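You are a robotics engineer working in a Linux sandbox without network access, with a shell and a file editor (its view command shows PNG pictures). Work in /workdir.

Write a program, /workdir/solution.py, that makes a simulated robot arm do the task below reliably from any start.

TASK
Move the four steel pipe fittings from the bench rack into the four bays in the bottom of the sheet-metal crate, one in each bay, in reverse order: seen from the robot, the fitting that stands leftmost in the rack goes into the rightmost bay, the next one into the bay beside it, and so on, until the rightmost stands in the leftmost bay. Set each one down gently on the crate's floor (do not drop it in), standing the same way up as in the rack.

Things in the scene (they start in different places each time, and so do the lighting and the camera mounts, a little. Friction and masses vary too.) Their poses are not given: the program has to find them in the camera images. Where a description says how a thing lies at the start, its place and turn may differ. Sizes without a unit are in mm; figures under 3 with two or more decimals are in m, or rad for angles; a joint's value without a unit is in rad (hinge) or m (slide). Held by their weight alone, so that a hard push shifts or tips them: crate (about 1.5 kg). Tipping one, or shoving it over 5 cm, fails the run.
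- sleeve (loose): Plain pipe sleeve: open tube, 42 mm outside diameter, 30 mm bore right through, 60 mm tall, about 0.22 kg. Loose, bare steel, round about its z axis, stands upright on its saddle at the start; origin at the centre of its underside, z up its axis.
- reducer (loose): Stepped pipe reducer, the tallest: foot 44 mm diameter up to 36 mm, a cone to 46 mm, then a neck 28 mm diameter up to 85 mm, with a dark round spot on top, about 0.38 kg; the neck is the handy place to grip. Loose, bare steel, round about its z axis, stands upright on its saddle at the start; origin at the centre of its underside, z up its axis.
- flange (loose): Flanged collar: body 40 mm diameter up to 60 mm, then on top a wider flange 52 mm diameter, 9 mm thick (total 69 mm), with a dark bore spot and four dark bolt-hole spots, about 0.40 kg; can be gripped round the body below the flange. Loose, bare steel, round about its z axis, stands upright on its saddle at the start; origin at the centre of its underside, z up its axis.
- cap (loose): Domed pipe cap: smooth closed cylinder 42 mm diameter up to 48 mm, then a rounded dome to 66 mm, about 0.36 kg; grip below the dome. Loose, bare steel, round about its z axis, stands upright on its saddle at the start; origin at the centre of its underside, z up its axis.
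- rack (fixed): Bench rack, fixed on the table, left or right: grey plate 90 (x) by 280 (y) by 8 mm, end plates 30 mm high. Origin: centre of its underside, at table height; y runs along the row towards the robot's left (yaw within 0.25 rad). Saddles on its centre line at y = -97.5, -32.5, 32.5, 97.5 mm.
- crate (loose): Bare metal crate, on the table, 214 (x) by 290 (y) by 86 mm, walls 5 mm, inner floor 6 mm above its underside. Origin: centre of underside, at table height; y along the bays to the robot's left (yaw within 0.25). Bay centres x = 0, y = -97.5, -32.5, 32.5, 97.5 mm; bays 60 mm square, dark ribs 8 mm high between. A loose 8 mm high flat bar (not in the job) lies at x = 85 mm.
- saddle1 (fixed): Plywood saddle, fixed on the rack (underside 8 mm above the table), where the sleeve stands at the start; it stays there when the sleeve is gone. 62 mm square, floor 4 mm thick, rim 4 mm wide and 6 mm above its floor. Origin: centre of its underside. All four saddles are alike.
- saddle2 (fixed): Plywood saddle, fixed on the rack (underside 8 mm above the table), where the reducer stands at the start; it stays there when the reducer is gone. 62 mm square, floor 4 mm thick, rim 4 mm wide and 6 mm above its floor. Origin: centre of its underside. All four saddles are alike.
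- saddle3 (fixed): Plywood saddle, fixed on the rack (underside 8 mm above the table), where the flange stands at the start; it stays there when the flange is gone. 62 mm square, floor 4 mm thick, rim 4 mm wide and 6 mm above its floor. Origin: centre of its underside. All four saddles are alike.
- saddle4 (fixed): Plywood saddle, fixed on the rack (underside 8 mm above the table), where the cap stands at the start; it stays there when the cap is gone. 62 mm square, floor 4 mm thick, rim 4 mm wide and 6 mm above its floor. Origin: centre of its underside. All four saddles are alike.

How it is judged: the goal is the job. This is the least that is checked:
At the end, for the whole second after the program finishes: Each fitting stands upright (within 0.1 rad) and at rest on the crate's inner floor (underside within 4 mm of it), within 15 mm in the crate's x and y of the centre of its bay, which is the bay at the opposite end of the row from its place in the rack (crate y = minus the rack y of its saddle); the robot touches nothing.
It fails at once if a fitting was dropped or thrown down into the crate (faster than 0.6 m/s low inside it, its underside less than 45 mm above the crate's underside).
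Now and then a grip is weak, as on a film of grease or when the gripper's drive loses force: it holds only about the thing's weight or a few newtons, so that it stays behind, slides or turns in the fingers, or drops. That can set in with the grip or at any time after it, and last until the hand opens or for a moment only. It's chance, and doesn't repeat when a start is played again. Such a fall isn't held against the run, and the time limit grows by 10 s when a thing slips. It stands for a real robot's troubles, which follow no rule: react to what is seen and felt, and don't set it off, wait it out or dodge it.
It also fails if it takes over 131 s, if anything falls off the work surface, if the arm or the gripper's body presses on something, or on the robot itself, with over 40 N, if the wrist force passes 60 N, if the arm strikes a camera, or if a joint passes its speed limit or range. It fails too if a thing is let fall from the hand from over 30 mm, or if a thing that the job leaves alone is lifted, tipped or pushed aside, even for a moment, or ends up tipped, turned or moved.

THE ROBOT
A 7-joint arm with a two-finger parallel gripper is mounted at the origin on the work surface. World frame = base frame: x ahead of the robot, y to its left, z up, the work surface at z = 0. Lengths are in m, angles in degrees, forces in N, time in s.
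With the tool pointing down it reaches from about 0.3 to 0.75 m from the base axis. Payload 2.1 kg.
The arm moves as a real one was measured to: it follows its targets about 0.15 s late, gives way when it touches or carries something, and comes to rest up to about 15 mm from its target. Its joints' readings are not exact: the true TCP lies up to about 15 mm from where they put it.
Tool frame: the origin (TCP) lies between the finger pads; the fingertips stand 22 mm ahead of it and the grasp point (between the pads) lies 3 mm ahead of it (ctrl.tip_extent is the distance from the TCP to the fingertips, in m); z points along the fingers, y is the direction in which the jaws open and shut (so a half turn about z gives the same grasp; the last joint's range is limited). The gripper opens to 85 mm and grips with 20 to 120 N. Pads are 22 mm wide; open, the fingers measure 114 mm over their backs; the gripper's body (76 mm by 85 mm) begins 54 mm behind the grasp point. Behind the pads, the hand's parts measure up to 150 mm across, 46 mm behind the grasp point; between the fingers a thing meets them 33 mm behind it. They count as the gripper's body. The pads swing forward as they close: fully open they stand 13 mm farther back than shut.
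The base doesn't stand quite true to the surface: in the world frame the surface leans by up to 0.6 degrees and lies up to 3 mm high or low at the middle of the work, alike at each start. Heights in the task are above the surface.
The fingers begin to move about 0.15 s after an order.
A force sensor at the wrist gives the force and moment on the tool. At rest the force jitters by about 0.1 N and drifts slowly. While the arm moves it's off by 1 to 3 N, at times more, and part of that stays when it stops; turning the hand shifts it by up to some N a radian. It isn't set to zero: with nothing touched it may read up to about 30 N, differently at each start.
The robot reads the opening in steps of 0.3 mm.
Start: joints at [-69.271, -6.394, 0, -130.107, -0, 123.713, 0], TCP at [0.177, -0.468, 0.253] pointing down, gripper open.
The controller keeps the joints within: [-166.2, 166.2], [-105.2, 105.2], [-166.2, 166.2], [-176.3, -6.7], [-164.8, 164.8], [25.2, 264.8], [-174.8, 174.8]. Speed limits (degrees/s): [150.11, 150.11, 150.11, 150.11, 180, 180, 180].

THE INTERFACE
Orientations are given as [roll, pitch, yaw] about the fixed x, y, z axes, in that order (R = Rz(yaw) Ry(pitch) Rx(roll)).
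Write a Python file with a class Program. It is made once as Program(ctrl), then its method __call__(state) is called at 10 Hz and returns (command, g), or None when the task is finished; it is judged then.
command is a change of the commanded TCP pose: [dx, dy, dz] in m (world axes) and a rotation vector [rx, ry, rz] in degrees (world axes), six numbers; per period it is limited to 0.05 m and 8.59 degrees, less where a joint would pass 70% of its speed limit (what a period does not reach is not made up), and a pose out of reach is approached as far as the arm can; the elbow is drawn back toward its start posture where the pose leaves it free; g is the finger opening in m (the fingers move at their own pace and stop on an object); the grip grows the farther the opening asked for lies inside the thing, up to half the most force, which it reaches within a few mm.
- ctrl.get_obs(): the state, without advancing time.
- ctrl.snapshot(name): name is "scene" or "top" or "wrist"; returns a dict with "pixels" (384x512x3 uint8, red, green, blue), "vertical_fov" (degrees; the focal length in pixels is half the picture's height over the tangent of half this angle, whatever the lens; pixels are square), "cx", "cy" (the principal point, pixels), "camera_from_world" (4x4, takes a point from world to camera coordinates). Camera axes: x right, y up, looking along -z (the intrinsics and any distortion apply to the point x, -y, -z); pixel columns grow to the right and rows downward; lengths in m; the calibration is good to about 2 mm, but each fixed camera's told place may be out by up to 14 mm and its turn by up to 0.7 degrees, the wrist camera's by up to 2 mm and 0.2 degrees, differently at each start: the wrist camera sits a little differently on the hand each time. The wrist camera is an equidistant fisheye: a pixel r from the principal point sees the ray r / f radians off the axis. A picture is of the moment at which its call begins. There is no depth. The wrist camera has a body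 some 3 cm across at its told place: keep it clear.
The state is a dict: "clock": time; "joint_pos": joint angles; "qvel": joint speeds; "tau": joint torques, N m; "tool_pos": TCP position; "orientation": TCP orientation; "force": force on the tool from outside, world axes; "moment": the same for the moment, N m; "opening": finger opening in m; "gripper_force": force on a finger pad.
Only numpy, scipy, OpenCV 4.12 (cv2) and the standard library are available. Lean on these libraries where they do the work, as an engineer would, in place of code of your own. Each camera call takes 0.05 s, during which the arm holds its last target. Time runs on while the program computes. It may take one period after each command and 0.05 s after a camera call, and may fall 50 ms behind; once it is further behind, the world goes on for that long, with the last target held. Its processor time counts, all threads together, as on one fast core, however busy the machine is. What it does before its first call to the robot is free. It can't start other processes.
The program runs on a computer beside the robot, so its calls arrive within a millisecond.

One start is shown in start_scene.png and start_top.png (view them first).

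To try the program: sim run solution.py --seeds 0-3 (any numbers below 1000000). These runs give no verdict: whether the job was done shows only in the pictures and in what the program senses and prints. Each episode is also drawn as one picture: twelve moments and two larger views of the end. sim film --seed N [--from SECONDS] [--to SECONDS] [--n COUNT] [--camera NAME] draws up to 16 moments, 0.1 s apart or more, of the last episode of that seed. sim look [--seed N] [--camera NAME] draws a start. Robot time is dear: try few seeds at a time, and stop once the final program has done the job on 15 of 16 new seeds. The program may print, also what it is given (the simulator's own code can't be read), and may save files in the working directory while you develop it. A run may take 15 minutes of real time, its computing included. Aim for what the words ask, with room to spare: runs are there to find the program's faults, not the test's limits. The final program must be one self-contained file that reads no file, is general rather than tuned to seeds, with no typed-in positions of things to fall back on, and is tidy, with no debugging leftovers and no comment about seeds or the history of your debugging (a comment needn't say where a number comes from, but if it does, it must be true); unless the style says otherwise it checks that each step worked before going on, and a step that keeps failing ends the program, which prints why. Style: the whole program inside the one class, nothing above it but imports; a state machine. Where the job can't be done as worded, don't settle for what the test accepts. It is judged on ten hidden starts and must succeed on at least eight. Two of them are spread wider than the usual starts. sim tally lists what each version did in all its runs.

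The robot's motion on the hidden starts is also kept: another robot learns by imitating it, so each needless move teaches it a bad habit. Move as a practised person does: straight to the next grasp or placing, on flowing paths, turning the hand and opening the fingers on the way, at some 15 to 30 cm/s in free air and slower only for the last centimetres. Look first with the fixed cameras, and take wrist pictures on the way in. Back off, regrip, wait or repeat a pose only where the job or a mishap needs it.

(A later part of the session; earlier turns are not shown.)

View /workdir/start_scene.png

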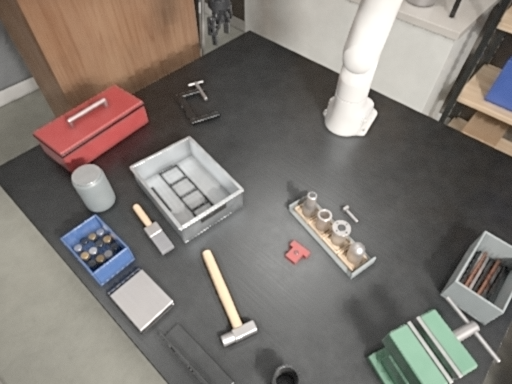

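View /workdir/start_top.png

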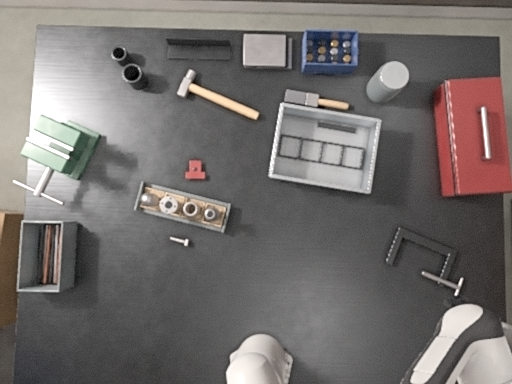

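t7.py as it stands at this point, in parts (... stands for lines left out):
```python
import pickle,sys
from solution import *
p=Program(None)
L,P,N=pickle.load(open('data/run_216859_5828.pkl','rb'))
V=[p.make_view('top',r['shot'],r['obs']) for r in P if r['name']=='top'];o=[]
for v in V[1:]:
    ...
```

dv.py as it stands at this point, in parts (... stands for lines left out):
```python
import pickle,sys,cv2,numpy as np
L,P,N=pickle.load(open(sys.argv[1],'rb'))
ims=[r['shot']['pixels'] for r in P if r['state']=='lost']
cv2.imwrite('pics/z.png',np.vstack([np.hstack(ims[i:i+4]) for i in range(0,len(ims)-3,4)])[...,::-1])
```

```bash
cd /workdir; cp solution.py old1.py; cat > solution.py <<'E'
import itertools
from types import SimpleNamespace as Record

import cv2
import numpy as np
from scipy.optimize import linear_sum_assignment, minimize
from scipy.spatial.transform import Rotation


class Program:
    """Moves four pipe fittings from the rack into the crate's bays, in reverse order.

    A state machine. Each fitting goes through

        choose > approach > descend > grip > lift > carry > lower > touch > release > withdraw

    The top camera finds rack and crate roughly; wrist pictures taken on the way in place them, and
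    the fitting, relative to the hand, which cancels the error of the arm's readings. A fitting that
    slips from the fingers is looked for (recover, inspect, search) and taken up again. If it has
    fallen over, it is first laid down and stood up on a free patch of the table.

    A state is a method that runs once a period and returns the next state, or None to stay.
    Units are m, rad, N and s unless said otherwise.
    """

    UP = np.array([0.0, 0.0, 1.0])
    # Saddles along the rack, leftmost first: this order keeps the wrist camera's view open.
    ROW = (0.0975, 0.0325, -0.0325, -0.0975)
    # profile: (radius, height) corners; spot: radius of the dark spot on top; grip: grasp height.
    KINDS = {
        "sleeve": Record(profile=np.array([(21, 0), (21, 60)]) / 1000, spot=0.015, grip=0.036),
        "reducer": Record(profile=np.array([(22, 0), (22, 36), (14, 46), (14, 85)]) / 1000, spot=0.010, grip=0.069),
        "flange": Record(profile=np.array([(20, 0), (20, 60), (26, 60), (26, 69)]) / 1000, spot=0.012, grip=0.059),
        "cap": Record(profile=np.array([(21, 0), (21, 48), (19.4, 55), (15, 61), (8, 64.6), (1, 66)]) / 1000,
                      spot=0.0, grip=0.040),
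    }
    SADDLE_FLOOR, CRATE_FLOOR = 0.012, 0.006
    CLEAR = 0.118               # travelling height of fingertips or load, above crate and fittings
    PAD = 0.003                 # from the TCP to the grasp point
    LEAN = np.pi / 4            # the hand's lean either way when it stands a fitting up
    PERIOD, LAG = 0.1, 0.17
    SPEED, ACCEL, CREEP = 0.28, 0.6, 0.035
    CELL = 0.003                # grid of the coarse searches
    SEEN, FOUND = 0.27, 0.36    # outline scores that confirm a known pose, and accept an unknown one
    MAX_TRIES = 7               # attempts at one fitting
    PATIENCE = 100              # periods in one state

    def __init__(self, ctrl):
        cv2.setNumThreads(1)
        self.ctrl = ctrl
        self.state, self.ticks = self.survey, 0
        self.ref = None                     # where the hand should be: x, y, z, yaw, lean
        self.plan = np.zeros((0, 5))        # its changes in the periods to come
        self.bias = np.zeros(3)             # added to it against friction and sag
        self.opening = 0.085
        self.last_look = -np.inf
        self.evidence = np.zeros((4, 4))    # for each saddle, how much it has looked like each kind
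        self.job = None

    def __call__(self, obs):
        self.obs = obs
        self.tcp, self.force = np.array(obs["tool_pos"]), np.array(obs["force"])
        if self.ref is None:
            self.home = np.r_[self.tcp, np.radians(obs["orientation"][2]), 0.0]
            self.ref = self.home.copy()
            self.sent = Rotation.from_euler("xyz", obs["orientation"], degrees=True)
            self.history = [(obs["clock"], self.tcp)]
        while self.state != self.ended:
            following = self.state()
            self.ticks += 1
            if following is None and self.ticks > self.PATIENCE:
                following = self.give_up(f"the step '{self.state.__name__}' does not come to an end")
            if following is None:
                return self.command(), self.opening
            self.state, self.ticks = following, 0
        return None

    # ---------------------------------------------------------------- states: the job

    def survey(self):
        self.first_view = self.look("top")
        self.rack, self.crate = (self.locate(self.first_view, name, (0.53, 0.0), (0.27, 0.50), np.arange(-0.4, 0.41, 0.05))
                                 for name in ("rack", "crate"))
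        if min(self.rack.score, self.crate.score) < 0.4:
            return self.give_up("the top camera shows no rack or no crate") if self.ticks >= 3 else None
        self.rack.surveyed, self.crate.surveyed = self.rack.pos, self.crate.pos
        self.table = Record(name="table", pos=np.zeros(3), R=np.eye(3))
        self.fittings = [Record(y=y, kind=None, frame=self.rack, local=np.array([0, y, self.SADDLE_FLOOR]), axis=self.UP,
                                moved=False, done=False, tries=0) for y in self.ROW]
        return self.choose

    def choose(self):
        if self.job is None or self.job.done:
            self.job = next((f for f in self.fittings if not f.done), None)
        if self.job is None:
            return self.finish
        self.job.tries += 1
        if self.job.tries > self.MAX_TRIES:
            return self.give_up(f"the {self.job.kind} is still not in its bay after {self.MAX_TRIES} tries")
        self.seen, self.grasp = False, self.plan_grasp()
        return self.approach

    def approach(self):
        """Travel to above the fitting, turning and opening the hand and looking on the way in."""
        job = self.job
        if self.ticks and self.away(self.base(job)) < 0.14 and self.look_due():
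            self.sight_job()
            if job.done:
                return self.choose
        if self.grasp is None:
            if self.seen or self.ticks > 3:
                return self.give_up(f"there is no room for the fingers round the {job.kind}")
            return None
        goal = self.grasp_position()
        self.steer(goal, self.hover() + (0.0 if self.rack.locked else 0.02), self.grasp.yaw, self.grasp.lean)
        if self.ticks > 3:
            self.opening = self.grasp.opening
        if self.seen and len(self.plan) <= 4:
            return self.descend
        if self.idle > 8:
            if job.kind is None:
                return self.give_up("the wrist camera does not find the rack")
            self.suspects, self.searched = [self.middle(job)], False
            return self.inspect

    def descend(self):
        if self.ticks == 0:
            self.unloaded = self.force
        if np.linalg.norm(self.force - self.unloaded) > 15:
            self.halt()
            self.suspects, self.searched = [self.middle(self.job)], False
            return self.recover
        if self.tcp[2] - self.grasp_position()[2] > 0.04 and self.look_due():
            self.sight_job()
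        if self.grasp is None or np.linalg.norm((self.grasp_position() - self.aim()[:3])[:2]) > 0.015:
            return self.approach
        goal = self.grasp_position()
        self.opening = self.grasp.opening
        self.steer(goal, goal[2], speed=0.16)
        if not len(self.plan) and (np.linalg.norm(self.tcp - goal) < 0.004 or self.idle > 6):
            return self.grip

    def grip(self):
        """Close the fingers, and check that what they hold has the fitting's width."""
        job, grasp = self.job, self.grasp
        self.opening = grasp.width - 0.015
        holding = abs(self.obs["opening"] - grasp.width) < 0.005
        if holding and (self.obs["gripper_force"] > 30 or self.ticks > 7):
            hand = self.attitude(grasp.yaw, grasp.lean).as_matrix()
            base, axis = (self.base(job) - self.tcp) @ hand * (1, 0, 1), job.axis @ hand * (1, 0, 1)
            self.held = Record(base=base, axis=axis / np.linalg.norm(axis), slid=False)
            self.origin = Record(frame=job.frame, local=job.local, axis=job.axis, yaw=grasp.yaw, lean=grasp.lean)
            self.target = self.destination()
            self.rack.settled = job.moved = True
            return self.lift if self.target else self.give_up(f"there is no free place to stand the {job.kind} up")
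        if self.ticks > 9:
            self.suspects, self.searched = [self.middle(job)], False
            return self.recover

    def lift(self):
        if self.ticks == 0:
            self.seen = False
        if self.is_lost():
            return self.lose()
        if self.ticks > 1 and self.is_weak() and self.job.tries < self.MAX_TRIES - 1:
            self.halt()
            self.target = self.origin
            return self.lower
        self.steer(z=self.carry_height(), speed=0.22)
        if len(self.plan) <= 4:
            return self.carry

    def carry(self):
        """Travel to above the target, watching the load and looking at the crate on the way in."""
        if self.is_lost():
            return self.lose()
        near = self.away(self.set_down_position()) < 0.14
        if self.look_due(0.22 if near else 0.6):
            self.sight_load(near)
        if self.is_weak() and self.job.tries < self.MAX_TRIES - 1:
            if np.linalg.norm(self.ref[:2] - self.base(self.origin)[:2]) < min(0.06, self.away(self.base(self.target))):
                if self.target is not self.origin:
                    self.halt()
                self.target = self.origin
        self.steer(self.set_down_position(), self.carry_height(), self.target.yaw, self.target.lean)
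        if (self.seen or self.target is self.origin or self.target.frame is self.table) and len(self.plan) <= 4:
            return self.lower
        if self.idle > 15:
            return self.give_up("the wrist camera does not find the crate")

    def lower(self):
        """Come down to a centimetre above the floor, ready for an early touch."""
        if self.ticks == 0:
            self.loaded = []
        if self.is_lost():
            return self.lose()
        if self.ticks > 2 and self.is_touching(7.0):
            return self.land()
        self.loaded.append(self.force[2])
        if self.tcp[2] - self.set_down_position()[2] > 0.06 and self.look_due():
            self.sight_load(True)
        goal = self.set_down_position()
        self.steer(goal, min(goal[2] + 0.011, self.ref[2]), speed=0.18)
        if len(self.plan) <= 1 and self.tcp[2] < goal[2] + 0.04:
            return self.touch

    def touch(self):
        """Creep down until the floor is felt, or a weak grip has let the hand slide past it."""
        if self.is_lost():
            return self.lose()
        if self.is_touching(4.5) or self.tcp[2] < self.set_down_position()[2] - 0.009:
            return self.land()
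        self.plan = np.array([[0, 0, -self.CREEP * self.PERIOD, 0, 0]])

    def release(self):
        job = self.job
        if self.ticks == 0:
            self.steer(z=max(self.ref[2], self.tcp[2] - 0.005))
            self.opening = self.grasp.opening if self.target is self.origin else min(self.grasp.width + 0.033, 0.085)
        if self.obs["opening"] > self.grasp.width + 0.006:
            job.frame, job.local, job.axis = self.target.frame, self.target.local, self.target.axis
            return self.regrip if self.target is self.origin else self.withdraw

    def withdraw(self):
        """Rise from the fitting and check, on the way, that it stands in its bay."""
        self.steer(z=self.hover(), speed=0.22)
        if len(self.plan) <= 3:
            if self.job.frame is self.crate:
                self.sight_job()
            elif self.job.axis[2] < 0.5:
                self.suspects, self.searched = [self.middle(self.job)], False
                return self.inspect
            return self.choose

    def finish(self):
        if self.idle > 2:
            print("All four fittings stand in their bays.")
            return self.ended

    def give_up(self, why):
        print(f"Stopped: {why}.")
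        return self.ended

    def ended(self):
        """The last state: the program returns None."""

    # ---------------------------------------------------------------- states: mishaps

    def regrip(self):
        """Take a fresh hold of a fitting that was put back, if it still is between the fingers."""
        if self.ticks < 2:
            return None
        self.job.tries += 1
        self.seen = False
        self.sight_job()
        return self.descend if self.seen and self.grasp else self.withdraw

    def recover(self):
        """Open the empty hand and rise clear."""
        self.opening = self.grasp.opening
        if self.ticks >= 1:
            self.steer(z=max(self.hover(), self.ref[2]), speed=0.22)
            if len(self.plan) <= 3:
                return self.inspect if self.suspects else self.choose

    def inspect(self):
        """Look with the wrist camera for the fitting, in any attitude, round the next likely place."""
        if not self.suspects:
            return self.give_up(f"the {self.job.kind} is nowhere to be seen") if self.searched else self.search
        place = self.suspects[0] * min(1.0, 0.74 / np.hypot(*self.suspects[0][:2]))
        self.opening = 0.085
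        self.steer(place, self.hover() + 0.03, self.yaw(self.crate) - np.pi / 2, 0.0)
        if self.idle > 3:
            found = self.find_job(self.suspects.pop(0))
            return self.choose if found else self.inspect

    def search(self):
        """Clear the top camera's view and list the places that have changed since the start."""
        self.steer(self.home, *self.home[2:])
        if self.idle > 2:
            self.suspects, self.searched = self.changes(self.look("top")), True
            return self.inspect

    def is_lost(self):
        return self.obs["opening"] < self.grasp.width - 0.008

    def is_weak(self):
        return self.obs["gripper_force"] < 25 or self.held.slid

    def is_touching(self, threshold):
        return self.force[2] - np.median(self.loaded[-8:] or self.force[2]) > threshold

    def land(self):
        self.halt()
        if self.tcp[2] - self.set_down_position()[2] > 0.04 and self.target is not self.origin:
            return self.give_up(f"something is in the way where the {self.job.kind} should go")
        return self.release

    def lose(self):
        """The fingers have closed on nothing: work out where to look, and what the fall may have hit."""
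        print(f"The {self.job.kind} slipped from the fingers.")
        self.halt()
        job = self.job
        self.suspects, self.searched = [], False
        if self.away(self.base(job)) > 0.025:
            self.suspects = [self.tcp * (1, 1, 0)]
            for other in self.fittings:
                other.done &= self.away(self.base(other)) > 0.09
        return self.recover

    # ---------------------------------------------------------------- grasps and targets

    def plan_grasp(self):
        """The handiest hold on the current fitting that leaves the hand room, or None."""
        job = self.job
        shape = self.KINDS[job.kind or "flange"]
        base, lying = self.base(job), job.axis[2] < 0.7
        handy = np.arctan2(base[1], base[0]) - np.pi / 3

        def hold(height, yaw, lean=0.0, spare=0.033):
            along = np.interp(height + np.linspace(-0.01, 0.01, 5), *shape.profile.T[::-1])
            yaw = handy + (yaw - handy + np.pi / 2) % np.pi - np.pi / 2 if job.moved else yaw
            lean *= np.sign(job.axis[:2] @ (np.cos(yaw), np.sin(yaw)))
            return Record(height=height, yaw=yaw, lean=lean, width=2 * along.max(), opening=min(2 * along.max() + spare, 0.085))

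        square = self.yaw(self.crate if job.frame is self.table else job.frame) - np.pi / 2
        if not job.moved:
            return hold(shape.grip, square)
        if not lying:
            holds = [hold(shape.grip, square + turn, spare=spare) for spare in (0.033, 0.016)
                     for turn in sorted(np.radians(np.arange(-75, 91, 15)), key=abs)]
        else:
            heading = np.arctan2(job.axis[1], job.axis[0])
            patch = self.free_patch()
            if patch and np.linalg.norm(base - patch.pos) < 0.08 and abs(np.cos(heading - patch.yaw)) > 0.75:
                return hold(shape.grip, heading, self.LEAN)
            length = shape.profile[-1, 1]
            heights = sorted(np.arange(0.012, length - 0.008, 0.006), key=lambda h: abs(h - 0.42 * length))
            holds = [hold(height, heading, spare=spare) for spare in (0.028, 0.014) for height in heights]
        obstacles = self.obstacles()
        room = [min(self.clearance(h, obstacles), 0.006) for h in holds]
        return holds[np.argmax(room)] if max(room) > 0 else None

    def grasp_position(self, grasp=None):
        """TCP position for a hold; on a lying fitting it keeps the fingertips off floor and ribs."""
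        grasp, job = grasp or self.grasp, self.job
        point = self.base(job) + job.axis * grasp.height
        point[2] = max(point[2], self.support(point)[1] + (0.027 if job.frame is self.table else 0.031))
        return point - self.attitude(grasp.yaw, grasp.lean).apply([0, 0, self.PAD])

    def obstacles(self):
        """Points along the upper edges of the crate, the rack's end plates and the other fittings."""
        corners = np.array([(1, 1), (1, -1), (-1, -1), (-1, 1), (1, 1)])
        parts = []
        for frame, half, top in ((self.crate, (0.112, 0.15), 0.086), (self.crate, (0.102, 0.14), 0.086)):
            for a, b in itertools.pairwise(corners * half):
                parts.append(self.place(frame, np.linspace((*a, top), (*b, top), 60)))
        for y in (-0.138, 0.138):
            parts.append(self.place(self.rack, np.linspace((-0.045, y, 0.03), (0.045, y, 0.03), 20)))
        for kind, base, axis in self.others():
            parts += [base + axis * height + self.circle(axis) * radius for radius, height in self.KINDS[kind].profile]
        return np.vstack(parts)

    def clearance(self, grasp, obstacles):
        """Least gap to the obstacles of the hand, taken as three boxes, on its way down to a hold."""
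        x, y, z = ((obstacles - self.grasp_position(grasp)) @ self.turn(grasp.yaw)).T
        boxes = ((0.011, grasp.opening / 2 + 0.015, -self.ctrl.tip_extent), (0.02, grasp.opening / 4 + 0.054, 0.025),
                 (0.038, 0.043, 0.051))
        return min(np.max([np.abs(x) - a, np.abs(y) - b, bottom - z], 0).min() for a, b, bottom in boxes)

    def destination(self):
        """Where the load goes: to its bay if it hangs upright, else to the free patch to be righted."""
        angle = np.arctan2(self.held.axis[0], -self.held.axis[2])
        if abs(angle) < 0.3:
            return Record(frame=self.crate, local=self.bay(self.job), axis=self.UP, lean=0.0,
                          yaw=self.yaw(self.crate) - np.pi / 2)
        patch = self.free_patch()
        if patch is None:
            return None
        if abs(angle) < self.LEAN + 0.2:
            return Record(frame=self.table, local=patch.pos - self.table.pos, axis=self.UP, yaw=patch.yaw, lean=-angle)
        profile = self.KINDS[self.job.kind].profile
        axis = np.sign(angle) * self.turn(patch.yaw)[:, 0]
        return Record(frame=self.table, local=patch.pos - self.table.pos + self.UP * profile[:, 0].max() - axis * profile[-1, 1] / 2,
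                      axis=axis, yaw=patch.yaw, lean=np.sign(angle) * np.pi / 2 - angle)

    def set_down_position(self):
        if self.target.frame is self.crate and self.target is not self.origin:
            self.target.yaw = self.yaw(self.crate) - np.pi / 2
        return self.base(self.target) - self.attitude(self.target.yaw, self.target.lean).apply(self.held.base)

    def hover(self):
        return self.table.pos[2] + self.CLEAR + self.ctrl.tip_extent

    def carry_height(self):
        return self.table.pos[2] + self.CLEAR + max(np.linalg.norm(self.held.base), 0.035)

    # ---------------------------------------------------------------- motion

    @staticmethod
    def attitude(yaw, lean):
        """The hand pointing down, leant about the axis of its jaws and turned about the vertical."""
        return Rotation.from_euler("xyz", [np.pi, lean, yaw])

    def aim(self):
        return self.ref + self.plan.sum(0)

    def steer(self, xy=None, z=None, yaw=None, lean=None, speed=SPEED):
        """Lay a smooth move over those already planned, so that together they end at the goal."""
        goal = [*((None, None) if xy is None else xy[:2]), z, yaw, lean]
        change = np.array([0.0 if g is None else g - a for g, a in zip(goal, self.aim())])
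        length = max(np.linalg.norm(change[:3]), 0.25 * abs(change[3]), 0.35 * abs(change[4]))
        if length < 0.001:
            return
        speed = min(speed, np.sqrt(length * self.ACCEL))
        ramp = speed / self.ACCEL
        count = max(2, int(np.ceil((length / speed + ramp) / self.PERIOD)))
        t = (np.arange(count) + 0.5) * self.PERIOD
        pace = np.minimum(np.minimum(t, t[::-1]), ramp)
        self.plan = np.pad(self.plan, ((0, max(0, count - len(self.plan))), (0, 0)))
        self.plan[:count] += np.outer(pace / pace.sum(), change)
        self.idle = 0

    def halt(self):
        """Drop the planned moves, easing off over one period."""
        self.plan = self.plan[:1] * (0.5, 0.5, 0.0, 0.5, 0.5)

    def away(self, point):
        return np.linalg.norm(self.tcp[:2] - point[:2])

    def command(self):
        """The next step of the plan, plus a slow correction for the arm's shortfall from its target."""
        times, targets = zip(*self.history)
        expected = np.array([np.interp(self.obs["clock"] - self.LAG, times, p) for p in np.transpose(targets)])
        behind = targets[-1] - expected
        if self.state not in (self.grip, self.release) and not (self.state == self.lift and self.ticks < 4):
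            # Part of the shortfall in motion goes by itself when the arm stops.
            share = 0.5 if np.linalg.norm(behind) > 0.004 else 1.0
            gain = 0.3 / (1 + (behind / (0.02, 0.02, 0.012)) ** 2)
            self.bias = np.clip(self.bias + gain * (share * (expected - self.tcp) - self.bias), -0.015, 0.015)
        self.idle = 0 if len(self.plan) > 2 else self.idle + 1
        self.ref, self.plan = self.ref + self.plan[:1].sum(0), self.plan[1:]
        target, attitude = self.ref[:3] + self.bias, self.attitude(*self.ref[3:])
        turn, self.sent = (attitude * self.sent.inv()).as_rotvec(degrees=True), attitude
        now = self.ctrl.get_obs()["clock"]
        self.history = self.history[-6:] + [(now, targets[-1]), (now + 0.99 * self.PERIOD, target)]
        return np.r_[target - targets[-1], turn]

    # ---------------------------------------------------------------- where things are

    @staticmethod
    def turn(yaw):
        return Rotation.from_rotvec([0, 0, yaw]).as_matrix()

    @staticmethod
    def yaw(frame):
        return np.arctan2(frame.R[1, 0], frame.R[0, 0])

    @staticmethod
    def place(frame, local):
        return frame.pos + np.asarray(local) @ frame.R.T

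    def base(self, thing):
        return self.place(thing.frame, thing.local)

    def middle(self, fitting):
        return self.base(fitting) + fitting.axis * self.KINDS[fitting.kind].profile[-1, 1] / 2

    def bay(self, fitting):
        return np.array([0, -fitting.y, self.CRATE_FLOOR])

    def others(self):
        return [(f.kind, self.base(f), f.axis) for f in self.fittings if f is not self.job and f.kind]

    def support(self, point):
        """What lies under a point, and the height of its floor there."""
        for frame, half, floor in ((self.crate, (0.107, 0.145), self.CRATE_FLOOR), (self.rack, (0.04, 0.135), self.SADDLE_FLOOR)):
            local = (point - frame.pos) @ frame.R
            if (np.abs(local[:2]) < half).all():
                return frame, self.place(frame, (*local[:2], floor))[2]
        return self.table, self.table.pos[2]

    def look_due(self, interval=0.22):
        return self.obs["clock"] - self.last_look > interval

    def sight_frame(self, view, frame, in_front):
        """Update the pose of the rack or the crate from a wrist picture; tells whether that worked."""
        fit = self.fit_frame(view, frame, in_front) if frame.settled else None
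        if fit is None or fit.score < 0.27:
            # Saddles and bays repeat every 65 mm, so the search leans towards the expected place.
            centre = frame.surveyed if frame is self.rack and not frame.settled else frame.pos
            reach = (0.054, 0.054) if centre is frame.surveyed else (0.039, 0.027)
            guess = self.locate(view, frame.name, centre[:2], reach, [self.yaw(frame)], pull=30.0)
            if guess.score < 0.25:
                return False
            agrees = frame.locked and np.linalg.norm((guess.pos - frame.pos)[:2]) < 0.01
            fit = self.fit_frame(view, frame if agrees else guess, in_front)
            if fit is None or fit.score < 0.27:
                return False
        frame.pos, frame.R, frame.locked = fit.pos, fit.R, True
        frame.settled |= frame is self.crate
        if not self.crate.locked:
            self.crate.pos = self.crate.surveyed + self.rack.pos - self.rack.surveyed
        self.table.pos = self.UP * (self.rack.pos[2] + self.crate.pos[2]) / 2
        return True

    def sight_job(self):
        """Look for the current fitting where it is expected; one that stands in its bay is done."""
        view, job = self.look("wrist"), self.job
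        if job.frame is not self.table:
            own = [(job.kind, self.base(job), job.axis)] if job.kind else []
            if not self.sight_frame(view, job.frame, self.others() + own) and not job.moved:
                return
        if not job.moved:
            self.identify(view)
        expected = self.base(job) if job.moved else self.place(self.rack, (0, job.y, self.SADDLE_FLOOR))
        outline = self.fitting_model(view, job.kind, expected, job.axis)
        model = self.visible(view, outline, self.others())
        if len(model) > 0.7 * len(outline):
            shift, score = self.align(view, model, 0.007)
            if score > self.SEEN:
                job.local, self.seen = (expected + shift - job.frame.pos) @ job.frame.R, True
                job.done = job.frame is self.crate and job.axis[2] > 0.995 and np.abs(job.local - self.bay(job))[:2].max() < 0.011
        if self.state == self.approach or not job.moved:
            self.grasp = self.plan_grasp()

    def identify(self, view):
        """Tell the kinds on the rack apart by the dark spots on their tops; the cap has none."""
        for evidence, fitting in zip(self.evidence, self.fittings):
            base = self.place(self.rack, (0, fitting.y, self.SADDLE_FLOOR))
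            spots = [self.visible(view, self.spot_model(kind, base, self.UP)) for kind in self.KINDS if kind != "cap"]
            if not fitting.moved and min(map(len, spots)) >= 28:
                evidence += [self.align(view, spot, 0.007)[1] for spot in spots] + [0.4]
        unmoved = [i for i, f in enumerate(self.fittings) if not f.moved]
        kinds = [i for i, kind in enumerate(self.KINDS) if all(f.kind != kind for f in self.fittings if f.moved)]
        for i, k in zip(*linear_sum_assignment(self.evidence[np.ix_(unmoved, kinds)], maximize=True)):
            self.fittings[unmoved[i]].kind = list(self.KINDS)[kinds[k]]

    def sight_load(self, near):
        """See whether the load has slid or turned in the fingers and, when near it, where the crate is."""
        view, held, kind = self.look("wrist"), self.held, self.job.kind
        slides = np.outer(np.arange(0, 0.04, 0.001), view.hand[:, 2])
        shifts = (slides[:, None] + self.spread(0.002, 0.001) @ view.hand.T).reshape(-1, 3)
        still = np.abs(shifts @ view.hand[:, 2]) < 0.0045
        best = None
        for angle in (0.0, -0.2, 0.2, -0.4, 0.4):
            swing = Rotation.from_rotvec([0, angle, 0])
            base, axis = swing.apply(held.base), swing.apply(held.axis)
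            model = self.visible(view, self.fitting_model(view, kind, view.tcp + view.hand @ base, view.hand @ axis))
            scores = self.scores(view, model, shifts, 1.2) if len(model) > 20 else np.zeros(len(shifts))
            if best is None:
                best = max(scores[still].max() + 0.1, self.FOUND)
                if best > self.FOUND + 0.1:
                    break
            if scores.max() > best:
                best = scores.max()
                self.held = Record(base=base + shifts[scores.argmax()] @ view.hand * (1, 0, 1), axis=axis, slid=True)
        if self.held is not held and self.state == self.carry and self.target is not self.origin:
            self.target = self.destination() or self.target
        if near and self.target.frame is self.crate:
            load = (kind, view.tcp + view.hand @ self.held.base, view.hand @ self.held.axis)
            self.seen |= self.sight_frame(view, self.crate, self.others() + [load])

    def find_job(self, place):
        """Search a wrist picture round a place for the current fitting, standing or lying."""
        view, job = self.look("wrist"), self.job
        for frame in (self.rack, self.crate):
            if frame.locked and self.away(frame.pos) < 0.2:
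                self.sight_frame(view, frame, self.others())
        profile, others = self.KINDS[job.kind].profile, self.others()

        def resting(xy, axis):
            axis = axis / np.linalg.norm(axis)
            lowest = np.min(profile[:, 1] * axis[2] - profile[:, 0] * np.hypot(*axis[:2]))
            return np.r_[xy - axis[:2] * profile[-1, 1] / 2, self.support(np.r_[xy, 0])[1] - lowest], axis

        def misfit(x, axis):
            outline = self.fitting_model(view, job.kind, *resting(x[:2], axis + self.square_to(axis)[:, :2] @ x[2:] / 0.03))
            model = self.visible(view, outline)
            if len(model) < 0.7 * len(outline) or np.abs(x[2:]).max() > 0.012:
                return 0.0
            return -self.scores(view, model, np.zeros((1, 3)), 1.4)[0] + np.linalg.norm(x[2:]) * (axis[2] > 0.5) * 4

        taken = np.array([base + axis * 0.03 for _, base, axis in others])[:, :2]
        shifts, rough = self.spread(0.03, self.CELL), []
        axes = [self.UP] + [self.turn(a)[:, 0] for a in np.radians(np.arange(0, 180 if job.kind == "sleeve" else 360, 12))]
        for tile, axis in itertools.product(place[:2] + self.spread(0.06, 0.06)[:, :2], axes):
            scores = self.scores(view, self.fitting_model(view, job.kind, *resting(tile, axis))[::2], shifts, 2.5)
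            scores *= (np.linalg.norm((tile + shifts[:, :2])[:, None] - taken, axis=2) > 0.035).all(1)
            rough.append((scores.max(), tile + shifts[scores.argmax(), :2], axis))
        rough.sort(key=lambda r: -r[0])
        fits = []
        for _, xy, axis in rough[:6] + [r for r in rough[6:] if r[2] is self.UP][:2]:
            start = np.r_[xy, 0, 0]
            fits.append((minimize(misfit, start, (axis,), "Nelder-Mead", options=dict(
                initial_simplex=start + np.eye(5, 4) * 0.003, maxfev=70)), axis))
        best, axis = min(fits, key=lambda f: f[0].fun)
        if -best.fun < self.FOUND:
            return False
        base, job.axis = resting(best.x[:2], axis + self.square_to(axis)[:, :2] @ best.x[2:] / 0.03)
        job.frame, job.moved = self.support(np.r_[best.x[:2], 0])[0], True
        job.local = (base - job.frame.pos) @ job.frame.R
        return True

    def ground(self):
        """A grid over the arm's reach, and where its points were in the top camera's first picture."""
        points = self.spread(0.75, 0.004)
        points = points[points[:, 0] > 0].reshape(-1, 375, 3) + self.UP * 0.02
        return points, self.project(self.first_view, points - self.rack.pos + self.rack.surveyed)

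    def changes(self, view):
        """Up to three places, not those of the other fittings, that look different than at the start."""
        points, uv = self.ground()
        light, warm = cv2.split(self.sample(view, uv))
        change = light - self.sample(self.first_view, uv)[..., 0]
        change = np.abs(cv2.medianBlur(change - np.median(change), 5)) * (warm < np.median(warm) + 0.1)
        change = cv2.GaussianBlur(change, (0, 0), 3)
        change *= (np.abs(np.hypot(points[..., 0], points[..., 1]) - 0.54) < 0.24) & (points[..., 0] > 0.25)
        places = []
        for _, base, _ in self.others():
            change[np.linalg.norm(points - base, axis=2) < 0.05] = 0
        while len(places) < 3 and change.max() > 0.05:
            places.append(points.reshape(-1, 3)[change.argmax()])
            change[np.linalg.norm(points - places[-1], axis=2) < 0.08] = 0
        return places

    def free_patch(self):
        """A bare strip of table near the crate, square to the arm, on which the hand can lean either way."""
        points, uv = self.ground()
        light = cv2.GaussianBlur(self.sample(self.first_view, uv)[..., 0], (0, 0), 0.6)
        bare = cv2.morphologyEx(light, cv2.MORPH_GRADIENT, np.ones((3, 3))) < 0.14
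        room = cv2.distanceTransform(np.uint8(bare), cv2.DIST_L2, 3) * 0.004
        best = None
        for radius, bearing in itertools.product(np.arange(0.36, 0.6, 0.03), np.arange(-1.0, 1.3, 0.1)):
            pos, yaw = self.turn(bearing)[:, 0] * radius, bearing - np.pi / 2
            strip = pos + np.outer(np.linspace(-0.12, 0.12, 7), self.turn(yaw)[:, 0])
            cells = np.clip(np.int32((strip - points[0, 0])[:, :2] / 0.004), 0, np.array(room.shape) - 1)
            least = room[cells[:, 0], cells[:, 1]].min()
            merit = min(least, 0.12) - 0.05 * np.linalg.norm(pos - self.crate.surveyed)
            if least > 0.07 and (best is None or merit > best.merit):
                best = Record(pos=pos + self.table.pos, yaw=yaw, merit=merit)
        return best

    # ---------------------------------------------------------------- pictures

    def look(self, name):
        obs = self.ctrl.get_obs()
        self.last_look = obs["clock"]
        return self.make_view(name, self.ctrl.snapshot(name), obs)

    def make_view(self, name, shot, obs):
        """A picture as two channels, log brightness and warmth of colour, with its camera and the hand's pose."""
        rgb = cv2.GaussianBlur(shot["pixels"].astype(np.float32), (0, 0), 0.6)
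        grey = cv2.cvtColor(rgb, cv2.COLOR_RGB2GRAY) + 25
        T = np.asarray(shot["camera_from_world"])
        return Record(
            image=cv2.merge([np.log(grey), (rgb[..., 0] - rgb[..., 2]) / grey]), wrist=name == "wrist",
            R=T[:3, :3] * [[1], [-1], [-1]], eye=-T[:3, :3].T @ T[:3, 3], centre=np.array([shot["cx"], shot["cy"]]),
            focal=len(rgb) / 2 / np.tan(np.radians(shot["vertical_fov"]) / 2), tcp=np.array(obs["tool_pos"]),
            hand=Rotation.from_euler("xyz", obs["orientation"], degrees=True).as_matrix(), opening=obs["opening"])

    @staticmethod
    def project(view, points):
        q = (points - view.eye) @ view.R.T
        r = np.hypot(q[..., 0], q[..., 1]) + 1e-9
        scale = np.arctan2(r, q[..., 2]) / r if view.wrist else 1 / q[..., 2]
        return q[..., :2] * view.focal * scale[..., None] + view.centre

    def linearise(self, view, points):
        """Pixels of the points, and their derivatives by the world's axes."""
        uv = self.project(view, points)
        return uv, np.stack([self.project(view, points + 1e-4 * e) - uv for e in np.eye(3)], 2) * 1e4

    @staticmethod
    def sample(view, uv):
        return cv2.remap(view.image, np.float32(uv), None, cv2.INTER_LINEAR, borderMode=cv2.BORDER_REPLICATE)

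    def in_sight(self, view, points):
        """Which points are inside the picture and not behind the gripper."""
        uv = self.project(view, points)
        seen = ((uv > 5) & (uv < np.array(view.image.shape[1::-1]) - 5)).all(-1)
        if view.wrist:
            eye, ray = (view.eye - view.tcp) @ view.hand, (points - view.eye) @ view.hand
            for x in (-0.014, 0.012):
                t = (x - eye[0]) / np.maximum(ray[..., 0], 1e-6)
                y, z = eye[1] + t * ray[..., 1], eye[2] + t * ray[..., 2]
                seen &= ~((t < 1) & ((z < -0.032) | ((z < 0.024) & (np.abs(y) > view.opening / 2 - 0.002))))
        return seen

    def visible(self, view, model, in_front=()):
        """The edges of a model that are in sight and not behind one of the given fittings."""
        points = model[:, :3]
        seen = self.in_sight(view, points)
        for kind, base, axis in in_front:
            if self.in_sight(view, base + np.outer((0.0, 0.03, 0.06), axis)).any():
                mask, middle, facing = self.silhouette(view, kind, base, axis)
                rays, distance = (points - view.eye) @ facing, np.linalg.norm(middle - view.eye)
                u, v = np.clip(rays[:, :2] / rays[:, 2:] * distance / 0.0005 + 128, 0, 255).astype(int).T
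                seen &= (cv2.dilate(mask, np.ones((7, 7)))[v, u] == 0) | (rays[:, 2] < distance)
        return model[seen]

    # ---------------------------------------------------------------- rack and crate in pictures

    @staticmethod
    def templates(name, x, y):
        """The rack or the crate seen from above, as layers of (height, cue, weights)."""
        x, y = np.abs(x), np.abs(y)
        from_joint = np.abs((y + 0.0325) % 0.065 - 0.0325)
        if name == "rack":
            out = np.maximum(x - 0.031, y - 0.1285)
            rims = (out < 0) & ((out > -0.007) | (from_joint < 0.005))
            no_wood = 0.7 * (np.abs(out - 0.007) < 0.004) + ((x < 0.031) & (np.abs(y - 0.16) < 0.026))
            end_plates = 2 * np.sign(0.1405 - y) * ((x < 0.045) & (np.abs(y - 0.1405) < 0.0065))
            return [(0.017, "wood", rims - no_wood), (0.030, "bright", end_plates)]
        ribs = (x < 0.035) & (y < 0.1325) & ((x > 0.03) | (from_joint < 0.0025))
        out = np.maximum(x - 0.112, y - 0.150)
        return [(0.010, "dark", 1.0 * ribs), (0.086, "bright", -0.5 * np.sign(out) * (np.abs(out) < 0.006))]

    def locate(self, view, name, centre, reach, yaws, pull=0.0):
        """Rough pose of the rack or the crate, by template matching on the picture laid flat."""
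        half, span = np.array([50, 62]), np.round(np.divide(reach, self.CELL)).astype(int)
        local, offsets, ground = (np.moveaxis(np.mgrid[-i:i + 1, -j:j + 1], 0, -1) * self.CELL
                                  for i, j in (half, span, half + span))
        cues = {}
        for z, cue, _ in self.templates(name, 0.0, 0.0):
            points = np.dstack([ground + centre, np.full(ground.shape[:2], z)])
            light, warm = cv2.split(self.sample(view, self.project(view, points)))
            if cue == "wood":
                image = np.clip((warm - np.median(warm) - 0.05) / 0.15, 0, 1) * (warm < 0.6) - 0.3
            else:
                image = np.tanh((light - cv2.GaussianBlur(light, (0, 0), 3)) * (6 if cue == "bright" else -6))
            cues[cue] = np.float32(image * self.in_sight(view, points))
        best = Record(score=-np.inf)
        for yaw in yaws:
            layers = [(cues[cue], cv2.GaussianBlur(np.float32(weights), (0, 0), 0.7))
                      for _, cue, weights in self.templates(name, *np.moveaxis(local @ self.turn(yaw)[:2, :2], -1, 0))]
            match = sum(cv2.matchTemplate(*layer, cv2.TM_CCORR) for layer in layers)
            match = match / sum(weights.clip(0).sum() for _, weights in layers) - pull * (offsets ** 2).sum(2)
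            if match.max() > best.score:
                best = Record(name=name, pos=np.r_[centre + offsets.reshape(-1, 2)[match.argmax()], 0], R=self.turn(yaw),
                              score=match.max(), locked=False, settled=False)
        return best

    @staticmethod
    def edges(points, across, light=0.0, warm=0.0, either=0.0):
        """Edge model rows: point, outward direction, and whether the inside is lighter, warmer or just different."""
        return np.hstack([points, np.broadcast_to(across, points.shape), np.tile([light, warm, either], (len(points), 1))])

    @staticmethod
    def contrast(model, step):
        """How well the steps in the picture across a model's edges agree with it, from -1 to 1."""
        light, warm, either = np.float32(model[:, 6:].T)
        value = light * step[..., 0] + warm * step[..., 1] + either * np.hypot(step[..., 0], 1.5 * step[..., 1])
        return value / (np.abs(value) + 0.15)

    def frame_model(self, view, frame):
        eye = (view.eye - frame.pos) @ frame.R
        parts = []

        def face(axis, sign, at, half, foot, top, **contrast):
            """The outline of an upright face: its foot where the face is seen, else its top."""
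            points = np.zeros((int(half / 0.003), 3))
            points[:, axis], points[:, 1 - axis] = at, np.linspace(-half, half, len(points))
            points[:, 2] = foot if sign * (eye[axis] - at) > 0 else top
            if frame.name == "crate" and top < 0.08:
                at_rim = points + (eye - points) * (0.086 - points[:, 2:]) / (eye[2] - points[:, 2:])
                points = points[(np.abs(at_rim[:, :2]) < (0.098, 0.136)).all(1)]
            parts.append(self.edges(self.place(frame, points), sign * frame.R[:, axis], **contrast))

        for s in (-1, 1):
            if frame.name == "rack":
                face(0, s, s * 0.0318, 0.127, 0.008, 0.018, warm=1.5)           # saddles
                face(1, s, s * 0.1293, 0.029, 0.008, 0.018, warm=1.5)
                for y in (-0.065, 0, 0.065):
                    face(1, s, y - s * 0.0013, 0.029, 0.018, 0.018, light=1)
                face(0, s, s * 0.045, 0.130, 0.0, 0.008, either=0.7)            # plate
                face(1, s, s * 0.140, 0.043, 0.0, 0.030, either=0.7)            # end plate
            else:
                face(0, s, s * 0.112, 0.140, 0.080, 0.086, light=1)             # lip round the rim
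                face(1, s, s * 0.150, 0.100, 0.080, 0.086, light=1)
                face(1, -s, s * 0.140, 0.095, 0.086, 0.086, light=0.7)
                for x in (-0.0325, 0.0325):                                     # ribs
                    face(0, s, x + s * 0.0018, 0.125, 0.006, 0.014, light=-1)
                for y in np.arange(-2, 3) * 0.065:
                    face(1, s, y + s * 0.0022, 0.026, 0.006, 0.014, light=-1)
        return np.vstack(parts)

    def fit_frame(self, view, frame, in_front):
        """Pull a model's edges onto those in the picture, by reweighted least squares near the given pose."""
        spread = np.array([0.004, 0.004, 0.003 if frame.locked else 0.01, 0.015, 0.015, 0.03])
        fit = Record(name=frame.name, pos=frame.pos, R=frame.R)
        for reach in (12, 6, 3):
            model = self.visible(view, self.frame_model(view, fit), in_front)
            if len(model) < 50:
                return None
            points, across, pivot = model[:, :3], model[:, 3:6], model[:, :3].mean(0)
            uv, jacobian = self.linearise(view, points)
            normal = np.einsum("nij,nj->ni", jacobian, np.cross(across, self.UP))[:, ::-1] * (1, -1)
            normal *= np.sign(np.einsum("ni,nij,nj->n", normal, jacobian, across))[:, None]
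            normal /= np.linalg.norm(normal, axis=1, keepdims=True)
            slope = np.einsum("ni,nij->nj", normal, jacobian)
            A = np.hstack([slope, np.cross(points - pivot, slope)]) * spread
            prior = np.r_[self.place(frame, (pivot - fit.pos) @ fit.R) - pivot, np.cross(fit.R[:, 2], self.UP)[:2],
                          self.yaw(frame) - self.yaw(fit)] / spread
            offsets = np.arange(-reach - 1, reach + 1.1, 0.5)
            values = self.sample(view, uv + offsets[:, None, None] * normal)
            strength = self.contrast(model, values[:-4] - values[4:]).clip(1e-3, 0.999)
            offsets, sharp, each = offsets[2:-2], strength / (1 - strength), np.arange(len(model))
            x, trust = np.zeros(6), len(model) / 40
            for width in (reach, reach / 2, 2, 1.5, 1.5):
                nearness = np.exp(-0.5 * ((offsets[:, None] - A @ x) / width) ** 2)
                peak = (sharp * nearness).argmax(0).clip(2, len(offsets) - 3)
                window = peak + np.arange(-2, 3)[:, None]
                found = np.average(offsets[window], 0, sharp[window, each] ** 3)
                for _ in range(2):
                    weighted = A.T * strength[peak, each] / (1 + (2 * (found - A @ x) / width) ** 2)
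                    x = np.linalg.solve(weighted @ A + trust * np.eye(6), weighted @ found + trust * prior)
            fit.score = np.mean(strength[peak, each] * np.exp(-0.5 * (found - A @ x) ** 2))
            turn = Rotation.from_rotvec((x * spread)[3:]).as_matrix()
            fit.pos, fit.R = pivot + (x * spread)[:3] + turn @ (fit.pos - pivot), turn @ fit.R
        return fit

    # ---------------------------------------------------------------- fittings in pictures

    @staticmethod
    def square_to(axis):
        """Three perpendicular unit columns, the last along the axis."""
        z = axis / np.linalg.norm(axis)
        x = np.cross(np.eye(3)[np.abs(z).argmin()], z)
        x /= np.linalg.norm(x)
        return np.array([x, np.cross(z, x), z]).T

    def circle(self, axis):
        angles = np.arange(32) * np.pi / 16
        return np.array([np.cos(angles), np.sin(angles)]).T @ self.square_to(axis)[:, :2].T

    @staticmethod
    def spread(reach, step):
        """A square grid of level offsets."""
        line = np.arange(-int(reach / step + 1e-6), int(reach / step + 1e-6) + 1) * step
        return np.stack(np.meshgrid(line, line, [0.0], indexing="ij"), -1).reshape(-1, 3)

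    def silhouette(self, view, kind, base, axis):
        """A fitting's mask on a 0.5 mm grid through its middle that faces the camera."""
        radius, height = self.KINDS[kind].profile.T[..., None, None]
        middle = base + axis * height.max() / 2
        facing = self.square_to(middle - view.eye)
        rings = (base - view.eye + self.circle(axis) * radius + axis * height) @ facing
        cells = rings[..., :2] / rings[..., 2:] * np.linalg.norm(middle - view.eye) / 0.0005 + 128
        mask = np.zeros((256, 256), np.uint8)
        for pair in itertools.pairwise(np.int32(np.round(cells * 16))):
            cv2.fillConvexPoly(mask, cv2.convexHull(np.vstack(pair)), 1, shift=4)
        return mask, middle, facing

    def spot_model(self, kind, base, axis):
        shape, circle = self.KINDS[kind], self.circle(axis)
        return self.edges(base + axis * shape.profile[-1, 1] + circle * shape.spot, circle, light=-1)

    def fitting_model(self, view, kind, base, axis):
        """A fitting's outline and, if its top faces the camera, the rim and the spot of that."""
        mask, middle, facing = self.silhouette(view, kind, base, axis)
        outline = cv2.findContours(mask, cv2.RETR_EXTERNAL, cv2.CHAIN_APPROX_NONE)[0][0][:, 0] - 128.0
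        along = (np.roll(outline, -4, 0) - np.roll(outline, 4, 0))[::6]
        across = along[:, ::-1] * (-1, 1) / np.linalg.norm(along, axis=1, keepdims=True)
        parts = [self.edges(middle + outline[::6] * 0.0005 @ facing[:, :2].T, across @ facing[:, :2].T, either=1)]
        if self.KINDS[kind].spot and axis @ facing[:, 2] < -0.4:
            (radius, height), circle = self.KINDS[kind].profile[-1], self.circle(axis)
            parts += [self.spot_model(kind, base, axis), self.edges(base + axis * height + circle * radius, circle, either=1)]
        return np.vstack(parts)

    def scores(self, view, model, shifts, width):
        """Mean contrast over a model's edges, taken a width of pixels to either side, for each shift."""
        uv, jacobian = self.linearise(view, model[:, :3])
        normal = np.einsum("nij,nj->ni", jacobian, model[:, 3:6])
        normal = np.float32(normal * width / np.linalg.norm(normal, axis=1, keepdims=True))
        moved = np.float32(uv + np.tensordot(shifts, jacobian, (1, 2)))
        return self.contrast(model, self.sample(view, moved - normal) - self.sample(view, moved + normal)).mean(1)

    def align(self, view, model, reach):
        """The level shift that fits a model best to the picture, and its score."""
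        shifts = self.spread(reach, 0.001)
        shifts = shifts[self.scores(view, model, shifts, 1.2).argmax()] + self.spread(0.001, 0.00033)
        scores = self.scores(view, model, shifts, 1.2)
        return shifts[scores.argmax()], scores.max()
E
sed -i 's/        self.opening = 0.085\n        self.last_look/X/' solution.py
python3 - <<'E'
s=open('/workdir/solution.py').read()
s=s.replace("        self.bias = np.zeros(3) ","        self.idle = 0                       # periods since it last made a real move\n        self.bias = np.zeros(3) ")
open('/workdir/solution.py','w').write(s)
E
cat > t8.py <<'E'
import pickle,glob,sys,time
from solution import *
import solution
np.set_printoptions(precision=1,suppress=True,linewidth=200)
class T(Program):
    def look(s,n):return s.V
p=T(Record(tip_extent=.022))
om=solution.minimize;res=[]
def mm(f,x,a,*b,**k):
    r=om(f,x,a,*b,**k);res.append((round(-r.fun,2),(r.x*1e3).round(),a[0].round(1)));return r
solution.minimize=mm
L,P,N=pickle.load(open('data/run_216859_5828.pkl','rb'))
def fr(n):
    f=[r['frame'] for r in P if r.get('frame',{}).get('name')==n][-1];return Record(**f,locked=True,settled=True)
p.rack,p.crate=fr('rack'),fr('crate');p.table=Record(name='table',pos=np.array([0,0,.003]),R=np.eye(3))
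W=[r for r in P if r['state']=='lost' and r['name']=='wrist'][1::2];ims=[]
for r in W:
    p.V=v=p.make_view('wrist',r['shot'],r['obs']);p.tcp=v.tcp;im=cv2.resize(r['shot']['pixels'],None,fx=2,fy=2)
    for k,col in zip(p.KINDS,((255,0,0),(0,255,0),(0,100,255),(255,255,0))):
        p.job=Record(kind=k);p.fittings=[p.job,Record(kind='cap',frame=p.table,local=np.array([0,0,0.]),axis=p.UP)];res.clear();t=time.time()
        ok=p.find_job(v.tcp*(1,1,0));res.sort(key=lambda a:-a[0]);print(r['kind'],k,ok,'%.2f'%(time.time()-t),*res[0],'|',*[a[0] for a in res[1:]])
        if ok:
            for u in p.project(v,p.fitting_model(v,k,p.base(p.job),p.job.axis)[:,:3]): cv2.circle(im,tuple(np.round((u*2+.5)*8).astype(int)),9,col,-1,cv2.LINE_AA,3)
    ims.append(im)
cv2.imwrite('pics/z.png',np.vstack([np.hstack(ims[:2]),np.hstack(ims[2:])])[...,::-1])
E
OMP_NUM_THREADS=1 OPENBLAS_NUM_THREADS=1 python3 t8.py
```

View /workdir/pics/z.png

```text
flange sleeve True 1.10 0.6 [603. -43.   2.  -1.] [0.1 1.  0. ] | 0.6 0.51 0.45 0.43 0.41 0.34 0.33
flange reducer True 1.24 0.5 [600. -25.  -0.   2.] [-0.1 -1.   0. ] | 0.5 0.46 0.46 0.44 0.41 0.36 -0.0
flange flange True 1.64 0.59 [603. -50.   2.   1.] [-0.1 -1.   0. ] | 0.58 0.56 0.5 0.46 0.42 0.39 0.33
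flange cap True 1.29 0.65 [603. -47.  -4.   3.] [ 0.1 -1.   0. ] | 0.64 0.61 0.58 0.56 0.56 0.55 0.38
cap sleeve True 0.97 0.52 [626. 150.   1.   5.] [0.1 1.  0. ] | 0.5 0.49 0.45 0.44 0.44 0.26 -0.0
cap reducer True 1.10 0.4 [613. 157.   1.   3.] [-0.5  0.9  0. ] | 0.4 0.38 0.33 -0.0 -0.0 -0.0 -0.0
cap flange True 1.27 0.55 [551. -24.   5.   3.] [-1.   0.2  0. ] | 0.44 0.44 0.42 0.42 0.41 0.4 0.37
cap cap True 1.21 0.54 [621. 159.   1.  -0.] [0. 0. 1.] | 0.5 0.5 0.49 0.47 0.46 0.45 0.45
reducer sleeve True 1.12 0.66 [547. -37.  -1.  -0.] [0.1 1.  0. ] | 0.51 0.51 0.48 0.48 0.48 0.33 0.33
reducer reducer True 1.38 0.66 [676.   9.   4.   1.] [1. 0. 0.] | 0.47 0.46 0.44 0.44 0.43 0.32 -0.0
reducer flange True 1.58 0.68 [547. -42.  -0.   3.] [-0.1 -1.   0. ] | 0.57 0.52 0.51 0.49 0.47 0.33 0.31
reducer cap True 1.26 0.64 [547. -40.  -1.   1.] [-0.1 -1.   0. ] | 0.58 0.54 0.54 0.53 0.52 0.5 0.46
sleeve sleeve True 1.05 0.67 [635. 280.  -1.   0.] [0. 0. 1.] | 0.61 0.59 0.51 0.5 0.5 0.31 -0.0
sleeve reducer True 1.49 0.52 [635. 248.   3.   3.] [0.1 1.  0. ] | 0.5 0.49 0.46 0.45 0.43 0.3 -0.0
sleeve flange True 1.42 0.55 [636. 285.  -1.  -2.] [0. 0. 1.] | 0.54 0.5 0.49 0.48 0.44 0.38 -0.0
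sleeve cap True 1.36 0.68 [635. 278.  -1.   2.] [0. 0. 1.] | 0.57 0.55 0.55 0.54 0.51 0.5 0.46
```

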